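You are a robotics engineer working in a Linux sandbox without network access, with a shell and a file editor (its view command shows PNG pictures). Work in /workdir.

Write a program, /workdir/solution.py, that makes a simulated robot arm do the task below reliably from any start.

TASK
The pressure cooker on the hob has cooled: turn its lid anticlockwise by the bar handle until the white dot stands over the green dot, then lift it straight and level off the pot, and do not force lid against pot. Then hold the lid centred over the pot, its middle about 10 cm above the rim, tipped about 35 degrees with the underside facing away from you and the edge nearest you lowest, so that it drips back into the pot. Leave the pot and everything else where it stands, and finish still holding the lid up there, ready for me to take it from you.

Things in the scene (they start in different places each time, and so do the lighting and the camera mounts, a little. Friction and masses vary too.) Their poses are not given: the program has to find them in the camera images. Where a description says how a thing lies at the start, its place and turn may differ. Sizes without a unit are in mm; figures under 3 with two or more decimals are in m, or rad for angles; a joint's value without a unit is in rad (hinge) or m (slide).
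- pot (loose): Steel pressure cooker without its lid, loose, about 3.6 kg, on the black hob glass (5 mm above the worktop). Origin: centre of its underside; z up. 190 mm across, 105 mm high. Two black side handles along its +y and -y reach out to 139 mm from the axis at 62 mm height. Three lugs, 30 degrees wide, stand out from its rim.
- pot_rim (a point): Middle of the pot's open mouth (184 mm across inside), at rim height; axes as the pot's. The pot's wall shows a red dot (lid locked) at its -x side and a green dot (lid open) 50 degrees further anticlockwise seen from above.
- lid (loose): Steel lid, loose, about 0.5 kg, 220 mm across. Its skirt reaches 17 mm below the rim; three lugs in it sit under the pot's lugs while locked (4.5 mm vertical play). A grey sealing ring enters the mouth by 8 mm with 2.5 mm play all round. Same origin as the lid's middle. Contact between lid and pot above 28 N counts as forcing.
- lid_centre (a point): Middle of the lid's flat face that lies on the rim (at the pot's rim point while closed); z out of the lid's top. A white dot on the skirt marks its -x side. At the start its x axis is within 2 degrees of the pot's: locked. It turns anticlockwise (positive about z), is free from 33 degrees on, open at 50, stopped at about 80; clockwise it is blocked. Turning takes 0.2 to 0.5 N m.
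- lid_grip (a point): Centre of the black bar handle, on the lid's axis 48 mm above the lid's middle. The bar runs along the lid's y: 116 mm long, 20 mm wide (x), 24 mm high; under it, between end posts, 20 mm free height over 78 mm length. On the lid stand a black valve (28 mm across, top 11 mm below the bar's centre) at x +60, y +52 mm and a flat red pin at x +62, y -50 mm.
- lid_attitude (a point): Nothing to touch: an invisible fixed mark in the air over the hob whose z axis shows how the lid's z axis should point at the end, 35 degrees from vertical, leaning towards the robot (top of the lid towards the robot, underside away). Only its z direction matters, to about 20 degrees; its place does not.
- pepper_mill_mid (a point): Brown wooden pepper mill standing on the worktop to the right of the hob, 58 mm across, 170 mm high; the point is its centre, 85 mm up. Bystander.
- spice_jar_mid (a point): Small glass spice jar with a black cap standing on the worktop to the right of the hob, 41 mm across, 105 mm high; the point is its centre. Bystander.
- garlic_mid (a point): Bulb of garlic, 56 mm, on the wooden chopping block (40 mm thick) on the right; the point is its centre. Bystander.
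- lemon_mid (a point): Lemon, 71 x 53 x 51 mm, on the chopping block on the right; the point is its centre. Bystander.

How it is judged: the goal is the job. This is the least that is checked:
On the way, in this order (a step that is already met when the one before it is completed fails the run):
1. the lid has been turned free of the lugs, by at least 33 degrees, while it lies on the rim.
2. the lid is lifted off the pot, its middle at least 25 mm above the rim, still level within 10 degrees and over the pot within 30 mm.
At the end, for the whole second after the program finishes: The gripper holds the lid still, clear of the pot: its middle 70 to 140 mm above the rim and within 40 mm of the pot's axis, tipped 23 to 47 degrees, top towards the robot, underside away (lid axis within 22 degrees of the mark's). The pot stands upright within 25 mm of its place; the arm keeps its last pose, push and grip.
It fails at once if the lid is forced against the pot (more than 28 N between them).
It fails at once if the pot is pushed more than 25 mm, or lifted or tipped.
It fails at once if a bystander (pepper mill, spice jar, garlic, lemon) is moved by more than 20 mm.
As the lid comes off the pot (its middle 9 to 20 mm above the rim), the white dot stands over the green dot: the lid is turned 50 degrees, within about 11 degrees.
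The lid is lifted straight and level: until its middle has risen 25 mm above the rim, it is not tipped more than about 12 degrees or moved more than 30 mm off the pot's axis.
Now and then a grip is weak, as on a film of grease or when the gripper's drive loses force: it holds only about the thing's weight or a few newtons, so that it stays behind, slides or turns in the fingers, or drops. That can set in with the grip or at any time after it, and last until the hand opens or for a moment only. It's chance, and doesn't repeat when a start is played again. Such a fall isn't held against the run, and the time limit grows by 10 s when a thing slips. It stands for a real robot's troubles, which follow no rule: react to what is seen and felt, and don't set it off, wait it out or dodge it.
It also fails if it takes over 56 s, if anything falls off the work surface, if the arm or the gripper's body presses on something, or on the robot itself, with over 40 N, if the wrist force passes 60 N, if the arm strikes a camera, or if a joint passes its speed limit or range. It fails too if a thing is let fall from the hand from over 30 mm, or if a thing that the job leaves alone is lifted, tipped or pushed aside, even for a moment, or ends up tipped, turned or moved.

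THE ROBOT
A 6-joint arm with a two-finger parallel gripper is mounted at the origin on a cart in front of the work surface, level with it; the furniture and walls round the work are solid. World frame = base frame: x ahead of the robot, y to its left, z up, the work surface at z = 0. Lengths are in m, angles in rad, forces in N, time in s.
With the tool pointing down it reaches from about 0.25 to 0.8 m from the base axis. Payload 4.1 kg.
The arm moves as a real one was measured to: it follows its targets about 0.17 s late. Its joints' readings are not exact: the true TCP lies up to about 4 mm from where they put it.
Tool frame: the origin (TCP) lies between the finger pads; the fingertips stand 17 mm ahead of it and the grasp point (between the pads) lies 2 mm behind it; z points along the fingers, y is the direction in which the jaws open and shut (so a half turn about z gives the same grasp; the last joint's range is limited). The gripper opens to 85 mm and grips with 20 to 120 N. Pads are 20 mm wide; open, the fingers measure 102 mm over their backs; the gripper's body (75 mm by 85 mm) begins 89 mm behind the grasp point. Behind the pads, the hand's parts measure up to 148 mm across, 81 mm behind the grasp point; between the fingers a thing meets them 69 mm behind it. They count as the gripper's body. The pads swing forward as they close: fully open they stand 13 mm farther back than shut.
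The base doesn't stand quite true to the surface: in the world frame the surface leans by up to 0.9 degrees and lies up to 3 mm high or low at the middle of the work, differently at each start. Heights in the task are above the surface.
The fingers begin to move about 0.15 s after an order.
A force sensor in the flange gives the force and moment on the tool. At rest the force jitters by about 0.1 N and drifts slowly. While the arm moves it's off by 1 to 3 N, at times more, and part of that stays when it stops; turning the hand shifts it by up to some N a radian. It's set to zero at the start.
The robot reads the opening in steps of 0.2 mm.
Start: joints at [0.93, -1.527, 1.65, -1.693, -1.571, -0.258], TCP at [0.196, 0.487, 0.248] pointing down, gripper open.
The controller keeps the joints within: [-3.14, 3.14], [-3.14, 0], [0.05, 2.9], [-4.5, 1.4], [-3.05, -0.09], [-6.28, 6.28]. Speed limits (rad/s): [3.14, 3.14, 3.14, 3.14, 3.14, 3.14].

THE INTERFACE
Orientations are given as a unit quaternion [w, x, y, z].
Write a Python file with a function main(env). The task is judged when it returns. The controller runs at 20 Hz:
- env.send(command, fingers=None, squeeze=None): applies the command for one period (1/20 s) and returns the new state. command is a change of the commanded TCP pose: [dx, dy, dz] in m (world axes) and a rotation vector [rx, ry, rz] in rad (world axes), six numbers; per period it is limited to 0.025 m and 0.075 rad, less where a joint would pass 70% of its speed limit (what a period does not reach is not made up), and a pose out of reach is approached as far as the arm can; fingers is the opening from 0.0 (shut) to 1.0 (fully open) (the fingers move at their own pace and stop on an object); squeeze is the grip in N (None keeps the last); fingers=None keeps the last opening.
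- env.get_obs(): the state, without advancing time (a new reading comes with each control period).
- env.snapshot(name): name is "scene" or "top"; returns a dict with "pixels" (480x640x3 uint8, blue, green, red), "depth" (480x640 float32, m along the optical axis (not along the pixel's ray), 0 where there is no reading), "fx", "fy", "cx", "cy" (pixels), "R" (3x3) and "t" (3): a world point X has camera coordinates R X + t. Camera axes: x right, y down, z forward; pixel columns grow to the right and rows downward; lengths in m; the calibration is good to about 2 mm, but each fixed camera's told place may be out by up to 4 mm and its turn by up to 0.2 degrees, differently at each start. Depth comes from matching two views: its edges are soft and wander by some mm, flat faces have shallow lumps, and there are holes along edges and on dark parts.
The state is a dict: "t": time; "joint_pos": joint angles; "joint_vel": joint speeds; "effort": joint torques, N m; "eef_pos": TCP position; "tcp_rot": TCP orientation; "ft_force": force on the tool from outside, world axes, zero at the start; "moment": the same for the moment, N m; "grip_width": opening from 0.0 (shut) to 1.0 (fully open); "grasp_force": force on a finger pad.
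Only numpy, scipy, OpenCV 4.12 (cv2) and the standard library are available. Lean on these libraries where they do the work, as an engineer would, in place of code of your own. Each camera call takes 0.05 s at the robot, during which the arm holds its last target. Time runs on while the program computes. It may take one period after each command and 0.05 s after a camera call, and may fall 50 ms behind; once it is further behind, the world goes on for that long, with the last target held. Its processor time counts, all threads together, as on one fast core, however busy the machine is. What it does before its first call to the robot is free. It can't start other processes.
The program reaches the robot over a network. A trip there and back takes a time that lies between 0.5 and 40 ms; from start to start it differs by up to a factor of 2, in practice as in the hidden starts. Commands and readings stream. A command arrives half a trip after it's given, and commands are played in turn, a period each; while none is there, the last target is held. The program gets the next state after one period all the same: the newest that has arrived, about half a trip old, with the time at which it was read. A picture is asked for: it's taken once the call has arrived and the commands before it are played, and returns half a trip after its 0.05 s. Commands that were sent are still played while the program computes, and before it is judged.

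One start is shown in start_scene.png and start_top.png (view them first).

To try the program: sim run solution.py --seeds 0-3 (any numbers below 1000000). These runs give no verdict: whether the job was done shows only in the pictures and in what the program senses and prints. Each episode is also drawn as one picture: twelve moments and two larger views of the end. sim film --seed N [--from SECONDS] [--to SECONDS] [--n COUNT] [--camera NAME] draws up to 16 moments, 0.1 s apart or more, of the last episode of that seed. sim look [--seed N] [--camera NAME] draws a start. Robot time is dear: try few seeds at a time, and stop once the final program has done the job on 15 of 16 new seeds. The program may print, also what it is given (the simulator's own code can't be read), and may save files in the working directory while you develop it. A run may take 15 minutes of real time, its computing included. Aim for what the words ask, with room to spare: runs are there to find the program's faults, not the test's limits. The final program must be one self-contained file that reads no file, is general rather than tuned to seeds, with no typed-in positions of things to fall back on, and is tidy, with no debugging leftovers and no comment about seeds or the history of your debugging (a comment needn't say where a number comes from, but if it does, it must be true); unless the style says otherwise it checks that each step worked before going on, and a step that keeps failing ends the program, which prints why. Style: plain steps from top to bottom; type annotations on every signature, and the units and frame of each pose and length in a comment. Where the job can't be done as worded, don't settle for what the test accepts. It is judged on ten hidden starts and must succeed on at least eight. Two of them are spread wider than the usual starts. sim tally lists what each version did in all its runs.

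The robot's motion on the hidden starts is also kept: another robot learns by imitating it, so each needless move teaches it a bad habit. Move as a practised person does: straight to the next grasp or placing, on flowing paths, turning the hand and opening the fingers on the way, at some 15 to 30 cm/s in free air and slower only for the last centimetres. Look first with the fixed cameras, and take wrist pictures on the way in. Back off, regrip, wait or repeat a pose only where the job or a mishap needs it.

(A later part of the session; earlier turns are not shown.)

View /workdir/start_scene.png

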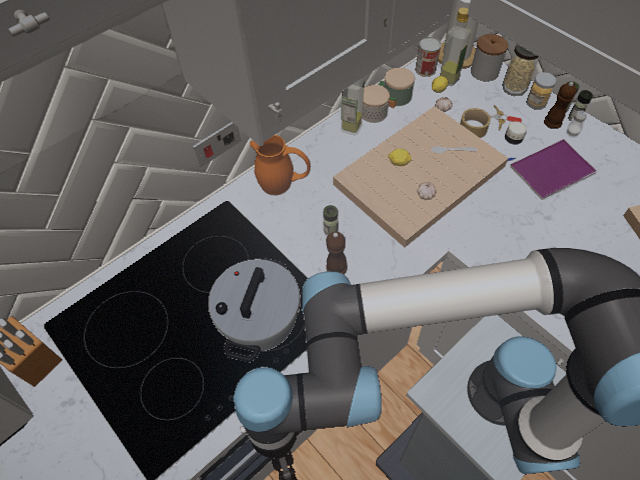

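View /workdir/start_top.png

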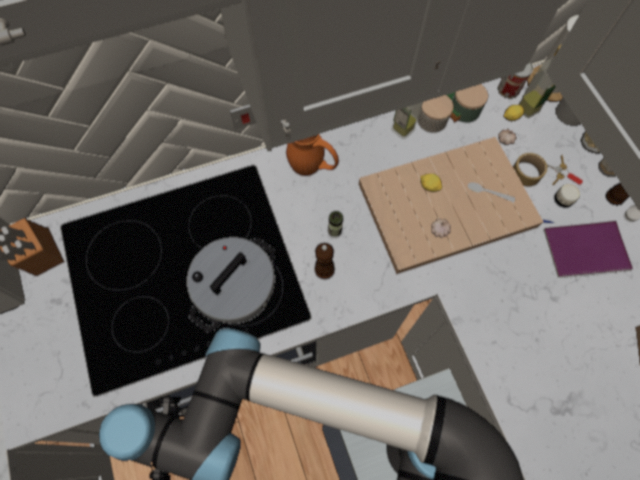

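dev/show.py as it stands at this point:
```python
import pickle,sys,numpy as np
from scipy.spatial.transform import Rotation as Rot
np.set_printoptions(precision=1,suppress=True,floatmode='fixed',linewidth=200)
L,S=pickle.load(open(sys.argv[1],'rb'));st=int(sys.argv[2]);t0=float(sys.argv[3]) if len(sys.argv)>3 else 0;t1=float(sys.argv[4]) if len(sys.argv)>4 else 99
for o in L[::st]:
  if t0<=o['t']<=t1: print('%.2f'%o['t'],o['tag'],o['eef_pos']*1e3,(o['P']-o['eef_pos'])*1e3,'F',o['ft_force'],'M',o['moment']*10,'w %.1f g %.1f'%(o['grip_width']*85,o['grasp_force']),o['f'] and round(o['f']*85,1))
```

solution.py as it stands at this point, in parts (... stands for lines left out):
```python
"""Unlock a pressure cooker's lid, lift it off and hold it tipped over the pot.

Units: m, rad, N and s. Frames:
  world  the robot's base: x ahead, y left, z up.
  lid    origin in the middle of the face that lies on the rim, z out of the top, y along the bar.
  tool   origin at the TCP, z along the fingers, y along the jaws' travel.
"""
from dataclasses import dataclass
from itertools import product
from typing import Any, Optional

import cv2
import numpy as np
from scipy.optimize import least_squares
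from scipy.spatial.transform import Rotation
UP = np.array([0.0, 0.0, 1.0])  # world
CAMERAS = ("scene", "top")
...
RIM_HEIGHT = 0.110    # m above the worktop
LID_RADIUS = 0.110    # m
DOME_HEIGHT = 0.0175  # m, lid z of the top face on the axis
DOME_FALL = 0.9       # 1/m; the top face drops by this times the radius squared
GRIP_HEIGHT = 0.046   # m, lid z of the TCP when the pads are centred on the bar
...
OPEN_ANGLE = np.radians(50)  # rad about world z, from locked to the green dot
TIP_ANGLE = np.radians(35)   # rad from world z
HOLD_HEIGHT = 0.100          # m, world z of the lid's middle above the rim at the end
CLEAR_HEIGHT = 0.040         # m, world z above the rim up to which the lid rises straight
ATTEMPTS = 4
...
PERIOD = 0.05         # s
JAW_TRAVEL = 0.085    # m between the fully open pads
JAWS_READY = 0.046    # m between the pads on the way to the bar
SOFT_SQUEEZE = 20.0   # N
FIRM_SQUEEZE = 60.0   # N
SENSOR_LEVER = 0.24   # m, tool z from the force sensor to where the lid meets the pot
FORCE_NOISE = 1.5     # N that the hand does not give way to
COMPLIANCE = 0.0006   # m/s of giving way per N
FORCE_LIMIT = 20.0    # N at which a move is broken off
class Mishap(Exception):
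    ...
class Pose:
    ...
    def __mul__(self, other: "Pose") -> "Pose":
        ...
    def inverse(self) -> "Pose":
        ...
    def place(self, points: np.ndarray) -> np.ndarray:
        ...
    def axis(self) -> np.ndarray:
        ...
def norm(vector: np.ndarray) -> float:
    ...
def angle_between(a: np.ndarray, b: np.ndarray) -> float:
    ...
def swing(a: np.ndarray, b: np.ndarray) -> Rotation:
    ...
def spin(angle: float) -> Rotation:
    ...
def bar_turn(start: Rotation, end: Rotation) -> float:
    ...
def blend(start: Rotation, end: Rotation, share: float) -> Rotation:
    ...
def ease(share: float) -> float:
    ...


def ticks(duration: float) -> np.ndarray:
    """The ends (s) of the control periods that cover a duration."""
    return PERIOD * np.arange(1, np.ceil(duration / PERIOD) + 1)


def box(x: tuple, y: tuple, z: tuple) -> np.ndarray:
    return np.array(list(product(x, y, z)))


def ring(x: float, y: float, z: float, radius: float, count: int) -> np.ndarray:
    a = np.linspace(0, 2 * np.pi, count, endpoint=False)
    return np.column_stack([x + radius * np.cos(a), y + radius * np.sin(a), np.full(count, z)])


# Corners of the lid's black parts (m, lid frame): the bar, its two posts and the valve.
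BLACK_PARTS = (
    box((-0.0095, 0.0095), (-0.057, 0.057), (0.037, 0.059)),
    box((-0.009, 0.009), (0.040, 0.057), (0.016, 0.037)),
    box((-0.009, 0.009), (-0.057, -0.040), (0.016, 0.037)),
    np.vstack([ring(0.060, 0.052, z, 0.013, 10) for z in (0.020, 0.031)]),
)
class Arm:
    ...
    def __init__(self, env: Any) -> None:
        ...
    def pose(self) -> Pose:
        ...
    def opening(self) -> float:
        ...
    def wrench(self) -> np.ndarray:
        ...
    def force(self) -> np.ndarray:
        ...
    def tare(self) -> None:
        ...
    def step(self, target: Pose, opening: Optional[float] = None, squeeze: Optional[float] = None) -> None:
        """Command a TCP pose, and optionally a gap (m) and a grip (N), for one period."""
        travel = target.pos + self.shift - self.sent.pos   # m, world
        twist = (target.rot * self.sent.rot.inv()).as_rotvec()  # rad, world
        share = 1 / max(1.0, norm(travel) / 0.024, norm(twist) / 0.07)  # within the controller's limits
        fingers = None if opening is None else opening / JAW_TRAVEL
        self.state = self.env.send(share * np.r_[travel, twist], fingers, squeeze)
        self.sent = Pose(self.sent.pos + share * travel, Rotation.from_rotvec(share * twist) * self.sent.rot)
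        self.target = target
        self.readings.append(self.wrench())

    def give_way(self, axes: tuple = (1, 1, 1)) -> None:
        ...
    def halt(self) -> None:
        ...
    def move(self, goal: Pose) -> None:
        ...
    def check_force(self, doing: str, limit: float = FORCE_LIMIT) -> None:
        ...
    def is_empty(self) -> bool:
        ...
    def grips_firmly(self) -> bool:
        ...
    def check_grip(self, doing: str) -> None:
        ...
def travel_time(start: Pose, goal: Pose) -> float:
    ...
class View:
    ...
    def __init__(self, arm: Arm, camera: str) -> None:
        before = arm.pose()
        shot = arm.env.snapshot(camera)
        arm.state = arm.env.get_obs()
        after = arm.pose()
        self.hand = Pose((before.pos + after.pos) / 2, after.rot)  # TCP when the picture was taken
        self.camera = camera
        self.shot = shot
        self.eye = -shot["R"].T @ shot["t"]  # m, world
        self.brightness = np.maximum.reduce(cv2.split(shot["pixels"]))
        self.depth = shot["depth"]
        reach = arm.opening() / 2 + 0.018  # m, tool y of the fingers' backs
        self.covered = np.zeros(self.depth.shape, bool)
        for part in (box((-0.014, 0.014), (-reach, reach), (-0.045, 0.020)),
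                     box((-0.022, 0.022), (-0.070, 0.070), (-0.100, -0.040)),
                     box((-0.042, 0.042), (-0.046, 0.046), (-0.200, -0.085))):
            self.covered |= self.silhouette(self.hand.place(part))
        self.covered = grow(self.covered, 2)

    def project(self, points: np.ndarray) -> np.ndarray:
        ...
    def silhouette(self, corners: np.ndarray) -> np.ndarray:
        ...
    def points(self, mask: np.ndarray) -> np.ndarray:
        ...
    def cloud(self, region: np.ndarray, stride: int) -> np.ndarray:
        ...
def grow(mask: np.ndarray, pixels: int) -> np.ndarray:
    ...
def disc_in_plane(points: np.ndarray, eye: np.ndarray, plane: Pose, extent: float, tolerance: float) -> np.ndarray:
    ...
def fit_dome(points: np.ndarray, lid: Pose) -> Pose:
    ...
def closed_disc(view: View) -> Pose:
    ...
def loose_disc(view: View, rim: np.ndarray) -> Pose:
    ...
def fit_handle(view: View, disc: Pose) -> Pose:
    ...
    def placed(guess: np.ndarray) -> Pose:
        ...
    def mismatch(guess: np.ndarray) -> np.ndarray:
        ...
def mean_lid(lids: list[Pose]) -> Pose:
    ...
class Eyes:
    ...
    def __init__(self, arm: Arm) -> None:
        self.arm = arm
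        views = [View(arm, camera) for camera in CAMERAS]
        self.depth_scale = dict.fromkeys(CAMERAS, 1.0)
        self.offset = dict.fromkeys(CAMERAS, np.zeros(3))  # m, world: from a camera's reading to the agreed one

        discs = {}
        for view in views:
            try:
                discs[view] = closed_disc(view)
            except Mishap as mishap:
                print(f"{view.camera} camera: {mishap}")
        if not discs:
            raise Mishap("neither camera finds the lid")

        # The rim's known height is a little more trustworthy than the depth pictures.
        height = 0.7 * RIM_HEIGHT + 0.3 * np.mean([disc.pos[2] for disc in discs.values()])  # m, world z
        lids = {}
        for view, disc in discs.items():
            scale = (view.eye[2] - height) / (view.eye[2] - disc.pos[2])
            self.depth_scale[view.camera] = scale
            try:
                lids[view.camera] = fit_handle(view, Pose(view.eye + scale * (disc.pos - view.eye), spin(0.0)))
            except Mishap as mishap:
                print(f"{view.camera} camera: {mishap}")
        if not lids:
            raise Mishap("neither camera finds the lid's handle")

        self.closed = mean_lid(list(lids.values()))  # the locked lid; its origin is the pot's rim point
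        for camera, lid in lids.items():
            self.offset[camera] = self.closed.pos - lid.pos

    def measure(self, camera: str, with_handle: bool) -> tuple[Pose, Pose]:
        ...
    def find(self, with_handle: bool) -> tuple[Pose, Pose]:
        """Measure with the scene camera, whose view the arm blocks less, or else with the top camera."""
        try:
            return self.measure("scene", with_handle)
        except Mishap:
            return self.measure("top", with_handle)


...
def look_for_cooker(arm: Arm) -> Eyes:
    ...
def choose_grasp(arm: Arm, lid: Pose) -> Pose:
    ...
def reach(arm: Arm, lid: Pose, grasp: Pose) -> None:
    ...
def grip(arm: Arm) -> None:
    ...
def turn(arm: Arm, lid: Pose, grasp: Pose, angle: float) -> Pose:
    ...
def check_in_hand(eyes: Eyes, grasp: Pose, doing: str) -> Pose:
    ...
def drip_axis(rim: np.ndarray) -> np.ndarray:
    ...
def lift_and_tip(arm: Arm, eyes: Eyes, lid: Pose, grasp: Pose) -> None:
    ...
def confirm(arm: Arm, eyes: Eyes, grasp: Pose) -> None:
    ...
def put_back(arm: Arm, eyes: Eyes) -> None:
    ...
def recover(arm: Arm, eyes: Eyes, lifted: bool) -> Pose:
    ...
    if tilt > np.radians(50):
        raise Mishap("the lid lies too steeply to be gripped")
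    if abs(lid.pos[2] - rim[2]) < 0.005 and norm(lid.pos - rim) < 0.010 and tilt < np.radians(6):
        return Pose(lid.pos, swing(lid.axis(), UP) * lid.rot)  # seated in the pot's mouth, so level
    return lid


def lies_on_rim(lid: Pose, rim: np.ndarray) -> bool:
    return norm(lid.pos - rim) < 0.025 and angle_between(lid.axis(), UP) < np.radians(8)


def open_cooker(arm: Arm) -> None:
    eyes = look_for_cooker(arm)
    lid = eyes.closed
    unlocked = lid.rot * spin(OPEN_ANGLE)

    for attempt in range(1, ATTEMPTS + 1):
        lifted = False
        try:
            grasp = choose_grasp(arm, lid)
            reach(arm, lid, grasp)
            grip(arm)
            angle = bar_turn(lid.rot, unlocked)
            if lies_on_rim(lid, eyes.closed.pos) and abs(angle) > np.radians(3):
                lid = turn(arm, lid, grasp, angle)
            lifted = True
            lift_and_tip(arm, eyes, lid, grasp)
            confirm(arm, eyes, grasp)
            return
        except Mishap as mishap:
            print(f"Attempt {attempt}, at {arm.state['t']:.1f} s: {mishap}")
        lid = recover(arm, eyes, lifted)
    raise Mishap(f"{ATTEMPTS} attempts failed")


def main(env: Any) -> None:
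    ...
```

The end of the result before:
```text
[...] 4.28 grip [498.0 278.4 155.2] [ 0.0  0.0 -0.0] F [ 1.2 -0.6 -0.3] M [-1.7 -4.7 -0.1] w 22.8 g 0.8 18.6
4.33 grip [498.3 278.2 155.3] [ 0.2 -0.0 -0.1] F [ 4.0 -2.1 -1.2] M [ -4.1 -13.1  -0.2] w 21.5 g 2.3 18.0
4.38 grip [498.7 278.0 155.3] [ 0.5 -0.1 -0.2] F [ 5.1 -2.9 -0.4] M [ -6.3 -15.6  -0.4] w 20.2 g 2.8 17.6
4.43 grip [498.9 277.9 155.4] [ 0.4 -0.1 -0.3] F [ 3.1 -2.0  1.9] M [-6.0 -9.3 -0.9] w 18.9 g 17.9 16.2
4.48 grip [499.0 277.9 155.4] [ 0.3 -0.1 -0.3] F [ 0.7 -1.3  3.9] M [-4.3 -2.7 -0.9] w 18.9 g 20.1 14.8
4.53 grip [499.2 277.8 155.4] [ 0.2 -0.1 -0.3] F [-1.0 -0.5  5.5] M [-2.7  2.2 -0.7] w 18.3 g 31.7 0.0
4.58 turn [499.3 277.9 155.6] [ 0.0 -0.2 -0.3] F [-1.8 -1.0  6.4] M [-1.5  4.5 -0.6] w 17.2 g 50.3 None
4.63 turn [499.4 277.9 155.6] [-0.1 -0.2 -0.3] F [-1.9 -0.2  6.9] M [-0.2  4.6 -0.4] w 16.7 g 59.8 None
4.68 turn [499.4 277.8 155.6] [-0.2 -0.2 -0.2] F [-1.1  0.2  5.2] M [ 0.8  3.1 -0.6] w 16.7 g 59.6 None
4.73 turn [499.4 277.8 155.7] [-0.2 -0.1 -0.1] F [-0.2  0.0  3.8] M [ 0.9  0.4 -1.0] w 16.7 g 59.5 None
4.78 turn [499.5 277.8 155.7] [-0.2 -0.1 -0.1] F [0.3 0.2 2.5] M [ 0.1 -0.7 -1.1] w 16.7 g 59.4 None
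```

```bash
cd /workdir; python3 - <<'E'
s=open('solution.py').read()
def rep(a,b):
    global s
    assert s.count(a)==1,a
    s=s.replace(a,b)
rep('''        # The rim's known height''','''        # The arm blocks the scene camera less, but a camera that saw the closed lid has its depth corrected.
        found = [view.camera for view in discs]
        self.first_choice, self.second_choice = sorted(CAMERAS, key=lambda camera: camera not in found)

        # The rim's known height''')
rep('''Measure with the scene camera, whose view the arm blocks less, or else with the top camera.''','Measure with the better camera, or with the other if that fails.')
rep('self.measure("scene", with','self.measure(self.first_choice, with');rep('self.measure("top", with','self.measure(self.second_choice, with')
rep('''self.sent.pos   # m, world''','''self.sent.pos        # m, world''')
rep('''def ring(x: float, y: float, z: float, radius: float, count: int) -> np.ndarray:
''','''def ring(x: float, y: float, z: float, radius: float, count: int) -> np.ndarray:
    """Points on a circle about (x, y, z), square to z (m, in the caller's frame)."""
''')
rep('''def box(x: tuple, y: tuple, z: tuple) -> np.ndarray:
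''','''def box(x: tuple, y: tuple, z: tuple) -> np.ndarray:
    """The corners of a box given by its ranges (m, in the caller's frame)."""
''')
rep('''        for part in (box((-0.014''','''        # Boxes round the fingers, their linkage and the gripper's body (m, tool frame).
        for part in (box((-0.014''')
rep('''def lies_on_rim(lid: Pose, rim: np.ndarray) -> bool:
''','''def lies_on_rim(lid: Pose, rim: np.ndarray) -> bool:
    """Whether the lid lies about level and centred on the pot's rim point (m, world)."""
''')
rep('''def open_cooker(arm: Arm) -> None:
''','''def open_cooker(arm: Arm) -> None:
    """Look, grip, turn, lift and tip; after a mishap, start again from where the lid lies."""
''')
rep('''  tool   origin at the TCP, z along the fingers, y along the jaws' travel.
''','''  tool   origin at the TCP, z along the fingers, y along the jaws' travel.
Poses of the lid and the TCP are in the world frame; a "grasp" is the TCP's pose in the lid frame.
''')
open('solution.py','w').write(s)
E
sed -n '/^# -* the steps/,$p' solution.py; awk 'length>120' solution.py; sim run solution.py --seeds 100-107
```

```text
# ---------------------------------------------------------------- the steps

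def look_for_cooker(arm: Arm) -> Eyes:
    """Find the closed lid. If the arm hides it, swing the arm aside about its base and look again."""
    try:
        return Eyes(arm)
    except Mishap as mishap:
        print(f"Looking again: {mishap}")
    arm.move(Pose(np.zeros(3), spin(np.radians(25))) * arm.target)
    return Eyes(arm)


def choose_grasp(arm: Arm, lid: Pose) -> Pose:
    """The TCP's pose in the lid frame: of the two ways across the bar, the one nearer the hand's."""
    across = Rotation.from_matrix([[0, 1, 0], [1, 0, 0], [0, 0, -1]])
    rot = min((across, spin(np.pi) * across), key=lambda r: (lid.rot * r * arm.target.rot.inv()).magnitude())
    return Pose(GRIP_HEIGHT * UP, rot)


def reach(arm: Arm, lid: Pose, grasp: Pose) -> None:
    """Swing over the bar and curve down round it, turning the hand and setting the jaws on the way."""
    goal = lid * grasp
    offset = lid.rot.inv().apply(arm.target.pos - goal.pos)  # m, lid frame
    hover = 0.050  # m, lid z above the grasp at which the fingertips clear the bar
    if norm(offset[:2]) > 0.010 and offset[2] < hover:
        arm.move(Pose(arm.target.pos + (hover - offset[2]) * lid.axis(), arm.target.rot))
        offset[2] = hover

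    start = arm.target
    across_time = travel_time(start, goal)
    down_time = 0.5 + 9.0 * abs(offset[2])
    down_from = max(0.0, across_time - 0.5 * down_time)
    arm.tare()
    for t in ticks(down_from + max(down_time, across_time - down_from)):
        across, down = ease(t / across_time), ease((t - down_from) / down_time)
        remaining = offset * (1 - np.array([across, across, down]))
        arm.step(Pose(goal.pos + lid.rot.apply(remaining), blend(start.rot, goal.rot, across)),
                 JAWS_READY, SOFT_SQUEEZE)
        arm.check_force("reaching for the bar", 12.0)


def grip(arm: Arm) -> None:
    """Close gently while the hand centres itself on the bar by feel, then squeeze."""
    arm.tare()
    jaw_axis = arm.target.rot.apply([0.0, 1.0, 0.0])  # world
    opening = JAWS_READY
    for _ in ticks(4.0):
        # While only one pad touches, the jaws slow down and the hand steps back from that pad.
        push = arm.force() @ jaw_axis  # N
        touch = np.clip((abs(push) - 0.5) / 2.0, 0.0, 1.0) if arm.opening() > 0.021 else 0.0
        arm.shift = arm.shift + np.sign(push) * touch * 0.012 * PERIOD * jaw_axis
        opening -= (0.028 - 0.020 * touch) * PERIOD
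        arm.give_way()
        arm.step(arm.target, opening)
        arm.check_force("closing on the bar")
        if opening < 0.016:
            break
    for _ in ticks(1.0):
        arm.give_way()
        arm.step(arm.target, 0.0, FIRM_SQUEEZE)
        if arm.grips_firmly() and norm(arm.force()) < 6.0:
            break
    arm.check_grip("closing on the bar")


def turn(arm: Arm, lid: Pose, grasp: Pose, angle: float) -> Pose:
    """Turn the lid about its axis (rad), letting the pot guide the hand. Returns the lid's new pose."""
    duration = 0.5 + 1.2 * abs(angle)
    t = 0.0
    for _ in ticks(duration + 3.0):
        t += PERIOD * np.clip((14.0 - norm(arm.force())) / 7.0, 0.0, 1.0)  # slower as the lid binds
        turned = Pose(lid.pos, lid.rot * spin(angle * ease(t / duration)))
        arm.give_way()
        arm.step(turned * grasp)
        arm.check_force("turning the lid")
        arm.check_grip("turning the lid")
        if t >= duration:
            return turned
    raise Mishap("the lid does not turn")


def check_in_hand(eyes: Eyes, grasp: Pose, doing: str) -> Pose:
    """Look whether the lid still sits in the hand as it was gripped. Returns the lid's pose as seen."""
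    seen, hand = eyes.find(with_handle=False)
    held = hand * grasp.inverse()
    slide = held.inverse().place(seen.pos)  # m, lid frame
    tilt = angle_between(held.axis(), seen.axis())
    if abs(slide[2]) > 0.010 or norm(slide[:2]) > 0.020 or tilt > np.radians(8):
        raise Mishap(f"the lid slipped while {doing}: {1000 * norm(slide):.0f} mm, {np.degrees(tilt):.0f} degrees")
    return seen


def drip_axis(rim: np.ndarray) -> np.ndarray:
    """The lid's z axis at the end (world), for a pot with this rim point (m, world).

    It leans towards the robot: midway between straight back and the line from the pot to the base.
    """
    bearing = np.arctan2(rim[1], rim[0]) / 2
    return np.cos(TIP_ANGLE) * UP - np.sin(TIP_ANGLE) * np.array([np.cos(bearing), np.sin(bearing), 0.0])


def lift_and_tip(arm: Arm, eyes: Eyes, lid: Pose, grasp: Pose) -> None:
    """Raise the lid straight until it is clear of the pot, and tip it during the rest of the rise."""
    rim = eyes.closed.pos
    goal = Pose(rim + HOLD_HEIGHT * UP, swing(lid.axis(), drip_axis(rim)) * lid.rot)
    rise_time = 1.2 + 10.0 * abs(goal.pos[2] - lid.pos[2])
    tip_time = max(1.5, travel_time(lid, goal))
    clear_at = next(t for t in ticks(rise_time) if t > 0.44 * rise_time and
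                    lid.pos[2] + ease(t / rise_time) * (goal.pos[2] - lid.pos[2]) > rim[2] + CLEAR_HEIGHT)
    looked = False
    for t in ticks(max(rise_time, clear_at + tip_time) + 0.15):
        rise, tip = ease(t / rise_time), ease((t - clear_at) / tip_time)
        if t < clear_at:
            arm.give_way((1, 1, 0))
        arm.step(Pose(lid.pos + (goal.pos - lid.pos) * [tip, tip, rise], blend(lid.rot, goal.rot, tip)) * grasp)
        arm.check_force("lifting the lid")
        arm.check_grip("lifting the lid")
        if t >= clear_at and not looked:
            check_in_hand(eyes, grasp, "coming off the pot")
            looked = True


def confirm(arm: Arm, eyes: Eyes, grasp: Pose) -> None:
    """Check by sight and feel that the lid is held as asked, and print how it is held."""
    seen = check_in_hand(eyes, grasp, "being tipped")
    arm.check_grip("holding the lid")
    offset = 1000 * (seen.pos - eyes.closed.pos)  # mm, world
    print(f"Holding the lid {offset[2]:.0f} mm above the rim and {norm(offset[:2]):.0f} mm off the pot's axis, "
          f"tipped {np.degrees(angle_between(seen.axis(), UP)):.0f} degrees.")


def put_back(arm: Arm, eyes: Eyes) -> None:
    """Lower a badly held lid level onto the pot, until it touches or leaves the fingers."""
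    rim = eyes.closed.pos
    try:
        lid, hand = eyes.find(with_handle=True)
    except Mishap:
        lid, hand = eyes.find(with_handle=False)
    grasp = lid.inverse() * hand
    height = min(lid.pos[2] - rim[2], 0.025)  # m, world z above the rim from which it goes down slowly
    if height < 0.008 or norm(grasp.pos) > 0.100:
        return

    start, above = arm.target, Pose(rim + height * UP, swing(lid.axis(), UP) * lid.rot) * grasp
    duration = travel_time(start, above) + 0.3
    arm.tare()
    for t in ticks(duration):
        if arm.is_empty():
            return
        align, lower = ease(t / (duration - 0.3)), ease(t / duration)
        arm.step(Pose(start.pos + (above.pos - start.pos) * [align, align, lower], blend(start.rot, above.rot, align)))
        arm.check_force("putting the lid back", 14.0)

    speed = 0.015  # m/s
    arm.tare()
    for t in ticks(height / speed):
        if arm.is_empty() or arm.force()[2] > 4.0:
            return
        arm.give_way((1, 1, 0))
        arm.step(Pose(above.pos - speed * t * UP, above.rot))


def recover(arm: Arm, eyes: Eyes, lifted: bool) -> Pose:
    """After a mishap, get the lid onto the pot and out of the hand. Returns the pose in which it lies."""
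    rim = eyes.closed.pos
    if lifted and not arm.is_empty():
        try:
            put_back(arm, eyes)
        except Mishap as mishap:
            print(f"Putting the lid back: {mishap}")
            if not arm.is_empty() and arm.pose().pos[2] > rim[2] + GRIP_HEIGHT + 0.030:
                raise Mishap("the lid is too high to be let go") from mishap
    for _ in ticks(0.6):
        arm.step(arm.target, JAWS_READY, SOFT_SQUEEZE)

    try:
        lid, _ = eyes.find(with_handle=True)
    except Mishap:
        # Stand the hand upright well above the pot, where it hides little, and look again.
        arm.move(Pose(rim + 0.170 * UP, swing(arm.target.axis(), -UP) * arm.target.rot))
        lid, _ = eyes.find(with_handle=True)

    tilt = angle_between(lid.axis(), UP)
    if tilt > np.radians(50):
        raise Mishap("the lid lies too steeply to be gripped")
    if abs(lid.pos[2] - rim[2]) < 0.005 and norm(lid.pos - rim) < 0.010 and tilt < np.radians(6):
        return Pose(lid.pos, swing(lid.axis(), UP) * lid.rot)  # seated in the pot's mouth, so level
    return lid


def lies_on_rim(lid: Pose, rim: np.ndarray) -> bool:
    """Whether the lid lies about level and centred on the pot's rim point (m, world)."""
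    return norm(lid.pos - rim) < 0.025 and angle_between(lid.axis(), UP) < np.radians(8)


def open_cooker(arm: Arm) -> None:
    """Look, grip, turn, lift and tip; after a mishap, start again from where the lid lies."""
    eyes = look_for_cooker(arm)
    lid = eyes.closed
    unlocked = lid.rot * spin(OPEN_ANGLE)

    for attempt in range(1, ATTEMPTS + 1):
        lifted = False
        try:
            grasp = choose_grasp(arm, lid)
            reach(arm, lid, grasp)
            grip(arm)
            angle = bar_turn(lid.rot, unlocked)
            if lies_on_rim(lid, eyes.closed.pos) and abs(angle) > np.radians(3):
                lid = turn(arm, lid, grasp, angle)
            lifted = True
            lift_and_tip(arm, eyes, lid, grasp)
            confirm(arm, eyes, grasp)
            return
        except Mishap as mishap:
            print(f"Attempt {attempt}, at {arm.state['t']:.1f} s: {mishap}")
        lid = recover(arm, eyes, lifted)
    raise Mishap(f"{ATTEMPTS} attempts failed")


def main(env: Any) -> None:
    try:
        open_cooker(Arm(env))
    except Mishap as mishap:
        print(f"Giving up: {mishap}")
seed 100: ran (10.04 s, 0.08 s of it while the program computed)
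  peaks (forces smoothed over 0.04 s; joint_speed as a share of its limit): {'wrist_N': 4.87, 'joint_speed': 0.41}
  printed:
    Holding the lid 95 mm above the rim and 0 mm off the pot's axis, tipped 31 degrees.
seed 101: ran (9.83 s, 0.07 s of it while the program computed)
  peaks (forces smoothed over 0.04 s; joint_speed as a share of its limit): {'wrist_N': 7.99, 'joint_speed': 0.35}
  printed:
    Holding the lid 102 mm above the rim and 4 mm off the pot's axis, tipped 36 degrees.
seed 102: ran (10.0 s, 0.09 s of it while the program computed)
  peaks (forces smoothed over 0.04 s; joint_speed as a share of its limit): {'wrist_N': 14.74, 'joint_speed': 0.51}
  printed:
    Holding the lid 102 mm above the rim and 3 mm off the pot's axis, tipped 34 degrees.
seed 103: ran (9.99 s, 0.08 s of it while the program computed)
  peaks (forces smoothed over 0.04 s; joint_speed as a share of its limit): {'wrist_N': 10.74, 'joint_speed': 0.34}
  printed:
    Holding the lid 102 mm above the rim and 5 mm off the pot's axis, tipped 35 degrees.
seed 104: ran (10.44 s, 0.08 s of it while the program computed)
  peaks (forces smoothed over 0.04 s; joint_speed as a share of its limit): {'wrist_N': 7.28, 'joint_speed': 0.34}
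  printed:
    Holding the lid 99 mm above the rim and 0 mm off the pot's axis, tipped 35 degrees.
seed 105: ran (10.02 s, 0.06 s of it while the program computed)
  peaks (forces smoothed over 0.04 s; joint_speed as a share of its limit): {'wrist_N': 12.75, 'joint_speed': 0.47}
  printed:
    Holding the lid 102 mm above the rim and 1 mm off the pot's axis, tipped 35 degrees.
seed 106: ran (10.23 s, 0.07 s of it while the program computed)
  peaks (forces smoothed over 0.04 s; joint_speed as a share of its limit): {'wrist_N': 4.77, 'joint_speed': 0.35}
  printed:
    Holding the lid 100 mm above the rim and 2 mm off the pot's axis, tipped 34 degrees.
seed 107: ran (10.0 s, 0.09 s of it while the program computed)
  peaks (forces smoothed over 0.04 s; joint_speed as a share of its limit): {'wrist_N': 5.58, 'joint_speed': 0.36}
  printed:
    Holding the lid 100 mm above the rim and 2 mm off the pot's axis, tipped 33 degrees.
seed 100 drawn, picture: /workdir/pics/film_37_100.png
seed 101 drawn, picture: /workdir/pics/film_37_101.png
seed 102 drawn, picture: /workdir/pics/film_37_102.png
seed 103 drawn, picture: /workdir/pics/film_37_103.png
seed 104 drawn, picture: /workdir/pics/film_37_104.png
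seed 105 drawn, picture: /workdir/pics/film_37_105.png
seed 106 drawn, picture: /workdir/pics/film_37_106.png
seed 107 drawn, picture: /workdir/pics/film_37_107.png
8 run
```

```bash
cd /workdir; python3 dev/mk.py log; sim run dev/log.py --seeds 102; f=$(ls -t data/run_* | head -1); python3 dev/show.py $f 1 2.2 7 | cut -c1-160; python3 -c "
import pickle,numpy as np
L,_=pickle.load(open('$f','rb'));o=max(L,key=lambda o:abs(o['joint_vel']).max());print(o['t'],o['tag'],o['joint_vel'])"
```

View /workdir/pics/film_37_102.png

```text
seed 102: ran (10.29 s, 0.07 s of it while the program computed)
  peaks (forces smoothed over 0.04 s; joint_speed as a share of its limit): {'wrist_N': 14.76, 'joint_speed': 0.51}
  printed:
       lid [531. 336. 109.] -125.0 [4.  0.7 0. ]
       coming off the pot [-3.  -3.  -2.4] 1.4
       being tipped [-1.5  2.6 -1. ] 1.7
    Holding the lid 100 mm above the rim and 3 mm off the pot's axis, tipped 35 degrees.
       data/run_22_5034.pkl {'reach': 2.5, 'grip': 11.2, 'turn': 6.6, 'lift_and_tip': 6.7}
seed 102 drawn, picture: /workdir/pics/film_38_102.png
1 run
2.23 reach [519.9 341.3 237.7] [  9.5  -4.4 -13.9] F [ 1.3 -0.6 -0.7] M [-0.3 -0.6  0.0] w 45.9 g 0.0 46.0
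2.28 reach [523.3 339.8 233.8] [  7.0  -3.3 -15.8] F [ 0.0 -1.9  0.2] M [-0.4 -0.5  0.0] w 45.9 g 0.0 46.0
2.33 reach [525.9 338.5 229.3] [  4.9  -2.3 -17.5] F [ 0.6 -0.8  0.1] M [-0.2 -0.5 -0.1] w 45.9 g 0.0 46.0
2.38 reach [527.8 337.7 224.2] [  3.1  -1.5 -18.8] F [ 1.0 -1.6 -0.1] M [-0.1 -0.5 -0.0] w 45.9 g 0.0 46.0
2.43 reach [529.1 337.1 218.6] [  1.8  -0.9 -19.8] F [ 0.6 -0.5 -0.3] M [-0.3 -0.2  0.1] w 45.9 g 0.0 46.0
2.48 reach [529.9 336.7 212.6] [  1.0  -0.5 -20.3] F [ 0.5 -0.2 -0.4] M [-0.1 -0.3 -0.1] w 45.9 g 0.0 46.0
2.53 reach [530.4 336.5 206.5] [  0.5  -0.3 -20.4] F [-0.1 -0.2  0.2] M [-0.1 -0.3  0.1] w 45.9 g 0.0 46.0
2.58 reach [530.7 336.4 200.2] [  0.2  -0.2 -20.0] F [ 0.1 -0.6  0.6] M [-0.2 -0.1  0.1] w 45.9 g 0.0 46.0
2.63 reach [530.8 336.3 194.0] [  0.0  -0.1 -19.2] F [ 0.9 -0.6  0.6] M [-0.0 -0.0  0.2] w 45.9 g 0.0 46.0
2.68 reach [530.9 336.3 187.9] [ -0.0  -0.1 -18.0] F [ 0.5 -0.5 -0.7] M [ 0.1  0.2 -0.1] w 45.9 g 0.0 46.0
2.73 reach [530.9 336.3 182.2] [ -0.1  -0.1 -16.4] F [-0.4 -0.3 -0.3] M [-0.1 -0.0 -0.0] w 45.9 g 0.0 46.0
2.78 reach [530.9 336.2 176.8] [ -0.1  -0.0 -14.6] F [ 0.4 -1.5 -0.5] M [ 0.2 -0.0  0.2] w 45.9 g 0.0 46.0
2.83 reach [530.9 336.2 172.0] [ -0.1  -0.0 -12.5] F [-0.3 -1.0  1.0] M [-0.1  0.2 -0.1] w 45.9 g 0.0 46.0
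2.88 reach [530.9 336.2 167.8] [ -0.0  -0.0 -10.3] F [-0.2 -0.3 -0.4] M [ 0.0 -0.1  0.0] w 45.9 g 0.0 46.0
2.93 reach [530.9 336.2 164.3] [ 0.0  0.0 -8.0] F [-1.0 -0.7  0.6] M [ 0.2  0.2 -0.0] w 45.9 g 0.0 46.0
2.98 reach [530.9 336.2 161.4] [ 0.0  0.0 -5.9] F [ 1.0 -1.1  1.3] M [ 0.0 -0.0 -0.0] w 45.9 g 0.0 46.0
3.03 reach [530.8 336.2 159.2] [ 0.0  0.0 -4.0] F [-0.3 -0.5  1.2] M [0.0 0.1 0.3] w 45.9 g 0.0 46.0
3.08 reach [530.9 336.2 157.7] [ 0.0  0.0 -2.5] F [ 0.1 -0.4  1.0] M [ 0.1 -0.2  0.0] w 45.9 g 0.0 46.0
3.13 grip [530.8 336.2 156.6] [ 0.0  0.0 -1.4] F [ 0.3 -1.0 -0.2] M [0.0 0.1 0.1] w 45.9 g 0.0 44.6
3.18 grip [530.9 336.2 156.0] [ 0.0  0.0 -0.8] F [ 0.5 -0.4  0.5] M [-0.0  0.0 -0.1] w 45.9 g 0.0 43.2
3.23 grip [530.9 336.2 155.7] [ 0.0  0.0 -0.4] F [ 0.4 -0.6  0.1] M [-0.1 -0.2  0.1] w 45.9 g 0.0 41.8
3.28 grip [530.9 336.2 155.5] [-0.0  0.0 -0.3] F [ 0.2 -0.0  0.1] M [-0.1  0.1 -0.1] w 44.6 g 0.0 40.4
3.33 grip [530.9 336.2 155.4] [ 0.0 -0.0 -0.2] F [ 0.3 -0.8  0.4] M [-0.2 -0.1  0.3] w 43.3 g 0.0 39.0
3.38 grip [530.9 336.2 155.3] [ 0.0 -0.0 -0.1] F [ 0.4 -0.6  0.3] M [-0.2  0.1 -0.0] w 41.8 g 0.0 37.6
3.43 grip [530.9 336.2 155.3] [-0.0  0.0 -0.1] F [ 0.7 -0.4  0.2] M [0.1 0.2 0.1] w 40.4 g 0.0 36.2
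3.48 grip [530.9 336.2 155.2] [-0.0  0.0 -0.0] F [ 0.9 -0.7  0.5] M [-0.0  0.1  0.0] w 39.1 g 0.0 34.8
3.53 grip [530.9 336.2 155.2] [-0.0 -0.0 -0.0] F [ 0.5 -0.3  0.4] M [-0.2  0.1 -0.1] w 37.6 g 0.0 33.4
3.58 grip [530.9 336.2 155.2] [-0.0  0.0 -0.0] F [ 0.2 -0.6  0.4] M [-0.1 -0.2 -0.0] w 36.3 g 0.0 32.0
3.63 grip [530.9 336.2 155.2] [-0.0  0.0  0.0] F [ 0.8 -0.4  0.2] M [0.2 0.1 0.1] w 34.8 g 0.0 30.6
3.68 grip [530.9 336.2 155.2] [-0.0 -0.0 -0.0] F [ 0.7 -0.3  0.4] M [-0.3 -0.2 -0.1] w 33.5 g 0.0 29.2
3.73 grip [530.9 336.2 155.2] [-0.0  0.0 -0.0] F [ 0.4 -0.6  0.5] M [-0.0  0.2  0.0] w 32.0 g 0.0 27.8
3.78 grip [530.9 336.2 155.2] [-0.0 -0.0 -0.0] F [ 0.6 -0.2  0.4] M [0.0 0.1 0.1] w 30.7 g 0.0 26.4
3.83 grip [530.9 336.2 155.2] [-0.0 -0.0  0.0] F [ 0.8 -0.5  0.8] M [ 0.1  0.1 -0.1] w 29.3 g 0.0 25.0
3.88 grip [530.9 336.1 155.2] [0.0 0.1 0.0] F [-0.0 -1.5  1.3] M [-1.9  1.8 -0.1] w 27.8 g 0.5 23.6
3.93 grip [530.9 336.1 155.3] [-0.1 -0.1 -0.1] F [0.5 0.0 0.7] M [ 0.0 -0.0 -0.0] w 26.5 g 0.0 22.5
3.98 grip [530.9 336.1 155.2] [-0.1 -0.1 -0.0] F [ 0.9 -0.1  0.4] M [-0.2  0.1 -0.1] w 25.0 g 0.1 21.1
4.03 grip [530.8 335.9 155.3] [-0.0  0.1 -0.1] F [-2.3 -3.8  3.2] M [-8.5  8.1 -0.5] w 23.7 g 1.9 19.7
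4.08 grip [530.6 335.7 155.3] [-0.3 -0.2 -0.1] F [-5.0 -5.6  5.6] M [-15.8  15.3  -0.3] w 22.6 g 3.7 19.3
4.13 grip [530.4 335.4 155.4] [-0.6 -0.5 -0.0] F [-5.9 -6.9  6.6] M [-19.7  17.5  -0.5] w 21.3 g 4.5 18.9
4.18 grip [530.3 335.0 155.5] [-0.9 -0.9  0.1] F [-4.2 -5.6  5.4] M [-16.1  12.7  -0.5] w 19.8 g 4.4 18.5
4.23 grip [530.1 334.9 155.5] [-0.9 -0.9  0.1] F [-1.5 -2.8  2.2] M [-8.1  5.5 -1.3] w 19.4 g 9.5 17.1
4.28 grip [529.9 334.7 155.6] [-0.8 -0.8  0.1] F [ 1.1 -0.3  0.8] M [-0.8 -0.1 -0.9] w 19.3 g 14.7 15.7
4.33 grip [529.7 334.4 155.6] [-0.5 -0.6  0.0] F [1.5 0.5 0.0] M [ 1.4 -1.8 -0.1] w 18.9 g 20.5 0.0
4.38 grip [529.5 334.3 155.7] [-0.4 -0.4 -0.1] F [2.0 0.6 0.8] M [ 1.6 -1.6 -0.0] w 18.0 g 40.8 0.0
4.43 turn [529.4 334.2 155.8] [-0.3 -0.3 -0.2] F [1.8 0.2 1.4] M [ 2.0 -2.0  0.0] w 17.0 g 58.8 None
4.48 turn [529.4 334.1 155.8] [-0.2 -0.2 -0.2] F [2.0 0.2 1.5] M [ 2.4 -2.1 -0.1] w 17.0 g 58.8 None
4.53 turn [529.3 334.0 155.8] [-0.2 -0.2 -0.2] F [1.8 0.3 1.7] M [ 2.2 -1.7 -0.2] w 17.0 g 58.8 None
4.58 turn [529.3 334.0 155.8] [-0.1 -0.1 -0.2] F [1.4 0.4 1.5] M [ 1.4 -1.2 -0.9] w 17.0 g 58.9 None
4.63 turn [529.2 334.0 155.8] [-0.1 -0.1 -0.2] F [ 0.9 -0.7  2.0] M [ 0.4 -0.1 -1.5] w 17.0 g 58.9 None
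4.68 turn [529.2 333.9 155.8] [-0.1 -0.0 -0.2] F [ 1.2 -0.1  1.6] M [-0.5  0.3 -1.5] w 17.0 g 58.9 None
4.73 turn [529.2 333.9 155.8] [-0.1 -0.0 -0.2] F [ 0.9 -0.7  1.7] M [-0.8  0.3 -1.4] w 17.0 g 58.9 None
4.78 turn [529.2 333.9 155.8] [-0.1 -0.0 -0.2] F [0.7 0.3 0.7] M [-0.3  0.1 -1.4] w 17.0 g 58.9 None
4.83 turn [529.2 333.9 155.8] [-0.1 -0.0 -0.2] F [ 1.1 -0.3  0.8] M [-0.5  0.3 -1.4] w 17.0 g 58.9 None
4.88 turn [529.2 333.9 155.8] [-0.1 -0.0 -0.2] F [0.7 0.2 2.3] M [-0.4  0.1 -1.5] w 17.0 g 58.9 None
4.93 turn [529.2 333.9 155.8] [-0.1 -0.0 -0.2] F [ 1.0 -0.4  2.0] M [-0.5  0.2 -1.3] w 17.0 g 58.9 None
4.98 turn [529.2 333.9 155.8] [-0.1 -0.0 -0.2] F [1.2 0.0 1.9] M [-0.4  0.2 -1.3] w 17.0 g 58.9 None
5.03 turn [529.2 333.9 155.8] [-0.1 -0.0 -0.2] F [-0.4 -0.5  1.7] M [-0.6  0.1 -1.3] w 17.0 g 58.9 None
5.08 turn [529.2 333.9 155.8] [-0.1  0.0 -0.2] F [-0.3 -0.0  1.6] M [-0.5 -0.1 -1.3] w 17.0 g 58.9 None
5.13 turn [529.2 333.9 155.8] [-0.1 -0.0 -0.2] F [0.2 0.5 2.6] M [-0.3  0.1 -1.5] w 17.0 g 58.9 None
5.18 turn [529.2 333.9 155.8] [-0.1  0.0 -0.2] F [ 1.2 -0.3  2.0] M [-0.5 -0.2 -1.6] w 17.0 g 58.9 None
5.23 turn [529.2 333.9 155.8] [-0.1 -0.0 -0.2] F [ 1.9 -0.7  1.8] M [-1.2  0.2 -1.3] w 17.0 g 58.9 None
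5.28 turn [529.2 333.8 155.8] [-0.1  0.0 -0.2] F [-0.9 -1.4  2.6] M [-6.0  3.7 -2.3] w 17.0 g 59.1 None
5.33 turn [529.2 333.7 155.8] [-0.1  0.1 -0.1] F [-0.5 -3.0  3.1] M [-7.5  4.3 -2.0] w 17.0 g 59.1 None
5.38 turn [529.2 333.6 155.8] [-0.1  0.2 -0.1] F [-1.1 -3.1  2.7] M [-8.9  2.8 -2.1] w 17.0 g 59.0 None
5.43 turn [529.2 333.5 155.8] [-0.1  0.2 -0.0] F [-0.6 -2.9  2.6] M [-8.5  1.9 -2.0] w 17.0 g 59.0 None
5.48 turn [529.2 333.5 155.8] [-0.2  0.1 -0.0] F [ 0.4 -2.6  1.5] M [-7.5 -0.0 -1.7] w 17.0 g 59.0 None
5.53 turn [529.2 333.3 155.8] [-0.1  0.2 -0.0] F [-0.4 -4.3  2.3] M [-13.7   3.1  -2.7] w 17.0 g 59.1 None
5.58 turn [529.2 333.2 155.8] [-0.2  0.3 -0.0] F [-0.8 -6.3  1.9] M [-14.6   2.1  -2.4] w 17.0 g 59.0 None
5.63 turn [529.2 333.1 155.8] [-0.2  0.2  0.0] F [ 0.0 -6.3  1.5] M [-13.2   1.5  -1.9] w 17.0 g 59.0 None
5.68 turn [529.2 333.0 155.8] [-0.2  0.2  0.0] F [ 0.9 -4.0  1.6] M [-11.2  -0.2  -1.8] w 17.0 g 58.9 None
5.73 turn [529.1 333.0 155.8] [-0.2  0.1  0.0] F [ 1.3 -2.9  1.1] M [-9.6 -1.1 -1.6] w 17.0 g 58.9 None
5.78 turn [529.1 332.9 155.8] [-0.1  0.1  0.0] F [ 1.2 -3.0 -0.2] M [-7.7 -1.1 -1.5] w 17.0 g 58.8 None
5.83 turn [529.1 332.9 155.9] [-0.1  0.0 -0.0] F [ 0.8 -2.1  0.5] M [-5.6 -1.0 -1.3] w 17.0 g 58.8 None
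5.88 turn [529.1 332.9 155.8] [-0.1  0.0 -0.0] F [ 0.9 -1.8 -0.2] M [-4.0 -1.5 -1.2] w 17.0 g 58.8 None
5.93 turn [529.1 332.9 155.9] [-0.1  0.0 -0.0] F [ 0.7 -2.1 -0.2] M [-3.4 -1.4 -1.2] w 17.0 g 58.8 None
5.98 lift_and_tip [529.1 332.8 155.9] [-0.1  0.1 -0.0] F [ 0.5 -2.0 -0.1] M [-3.7 -1.0 -1.2] w 17.0 g 58.8 None
6.03 lift_and_tip [529.1 332.8 155.8] [-0.1  0.1  0.1] F [-0.1 -1.8 -0.1] M [-3.7 -0.7 -1.2] w 17.0 g 58.8 None
6.08 lift_and_tip [529.1 332.8 155.8] [-0.1  0.1  0.3] F [ 0.3 -1.3 -0.8] M [-3.5 -1.0 -1.1] w 17.0 g 58.8 None
6.13 lift_and_tip [529.0 332.8 155.9] [-0.0  0.1  0.6] F [ 0.8 -1.4 -1.7] M [-3.2 -1.4 -1.0] w 17.0 g 58.7 None
6.18 lift_and_tip [529.0 332.7 155.9] [0.0 0.2 1.2] F [ 1.0 -1.1 -3.3] M [-2.9 -2.1 -0.6] w 17.0 g 58.8 None
6.23 lift_and_tip [528.9 332.7 156.0] [0.1 0.2 1.9] F [ 1.1 -1.1 -4.2] M [-2.5 -2.3 -0.2] w 17.0 g 58.8 None
6.28 lift_and_tip [528.9 332.7 156.3] [0.1 0.2 2.7] F [ 1.1 -0.6 -5.2] M [-2.5 -1.6 -0.0] w 17.0 g 58.8 None
6.33 lift_and_tip [528.8 332.7 156.8] [0.2 0.2 3.6] F [ 1.6 -0.8 -5.8] M [-3.0 -1.3  0.1] w 17.0 g 58.8 None
6.38 lift_and_tip [528.8 332.7 157.5] [0.2 0.2 4.5] F [ 0.8 -1.3 -6.0] M [-2.9 -1.3 -0.0] w 17.0 g 58.8 None
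6.43 lift_and_tip [528.8 332.7 158.6] [0.2 0.2 5.4] F [ 1.1 -1.7 -5.9] M [-2.9 -1.3  0.1] w 17.0 g 58.8 None
6.48 lift_and_tip [528.8 332.7 159.9] [0.2 0.2 6.3] F [ 1.3 -1.6 -5.4] M [-2.9 -1.3  0.1] w 17.0 g 58.8 None
6.53 lift_and_tip [528.8 332.7 161.5] [0.2 0.2 7.2] F [ 1.1 -2.1 -5.2] M [-3.3 -1.2  0.1] w 17.0 g 58.8 None
6.58 lift_and_tip [528.8 332.7 163.4] [0.2 0.2 8.2] F [ 0.7 -2.2 -5.9] M [-3.7 -1.4  0.1] w 17.0 g 58.8 None
6.63 lift_and_tip [528.8 332.6 165.5] [0.2 0.3 9.1] F [ 1.6 -1.5 -6.3] M [-3.6 -1.6  0.0] w 17.0 g 58.8 None
6.68 lift_and_tip [528.8 332.6 168.0] [ 0.2  0.3 10.0] F [ 1.5 -1.4 -5.5] M [-3.7 -1.5 -0.0] w 17.0 g 58.8 None
6.73 lift_and_tip [528.8 332.6 170.8] [ 0.2  0.2 10.7] F [ 1.6 -2.2 -5.0] M [-2.9 -1.0 -0.0] w 17.0 g 58.8 None
6.78 lift_and_tip [528.8 332.7 173.7] [ 0.2  0.2 11.5] F [ 0.9  0.6 -5.3] M [0.4 0.3 0.1] w 17.0 g 58.8 None
6.83 lift_and_tip [528.8 332.8 177.0] [ 0.2  0.1 12.2] F [ 0.2 -0.3 -5.4] M [ 0.2  0.2 -0.1] w 17.0 g 58.8 None
6.88 lift_and_tip [528.8 332.8 180.5] [ 0.2  0.1 12.7] F [ 0.6 -0.7 -4.7] M [0.2 0.1 0.2] w 17.0 g 58.8 None
6.93 lift_and_tip [528.8 332.8 184.1] [ 0.2  0.1 13.2] F [ 0.8 -0.1 -5.4] M [-0.1  0.1  0.0] w 17.0 g 58.8 None
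1.4333 reach [-4.92964279e-01  2.07848990e-01 -2.30299424e-01  2.29181990e-02
 -7.75983444e-04 -1.59181000e+00]
```

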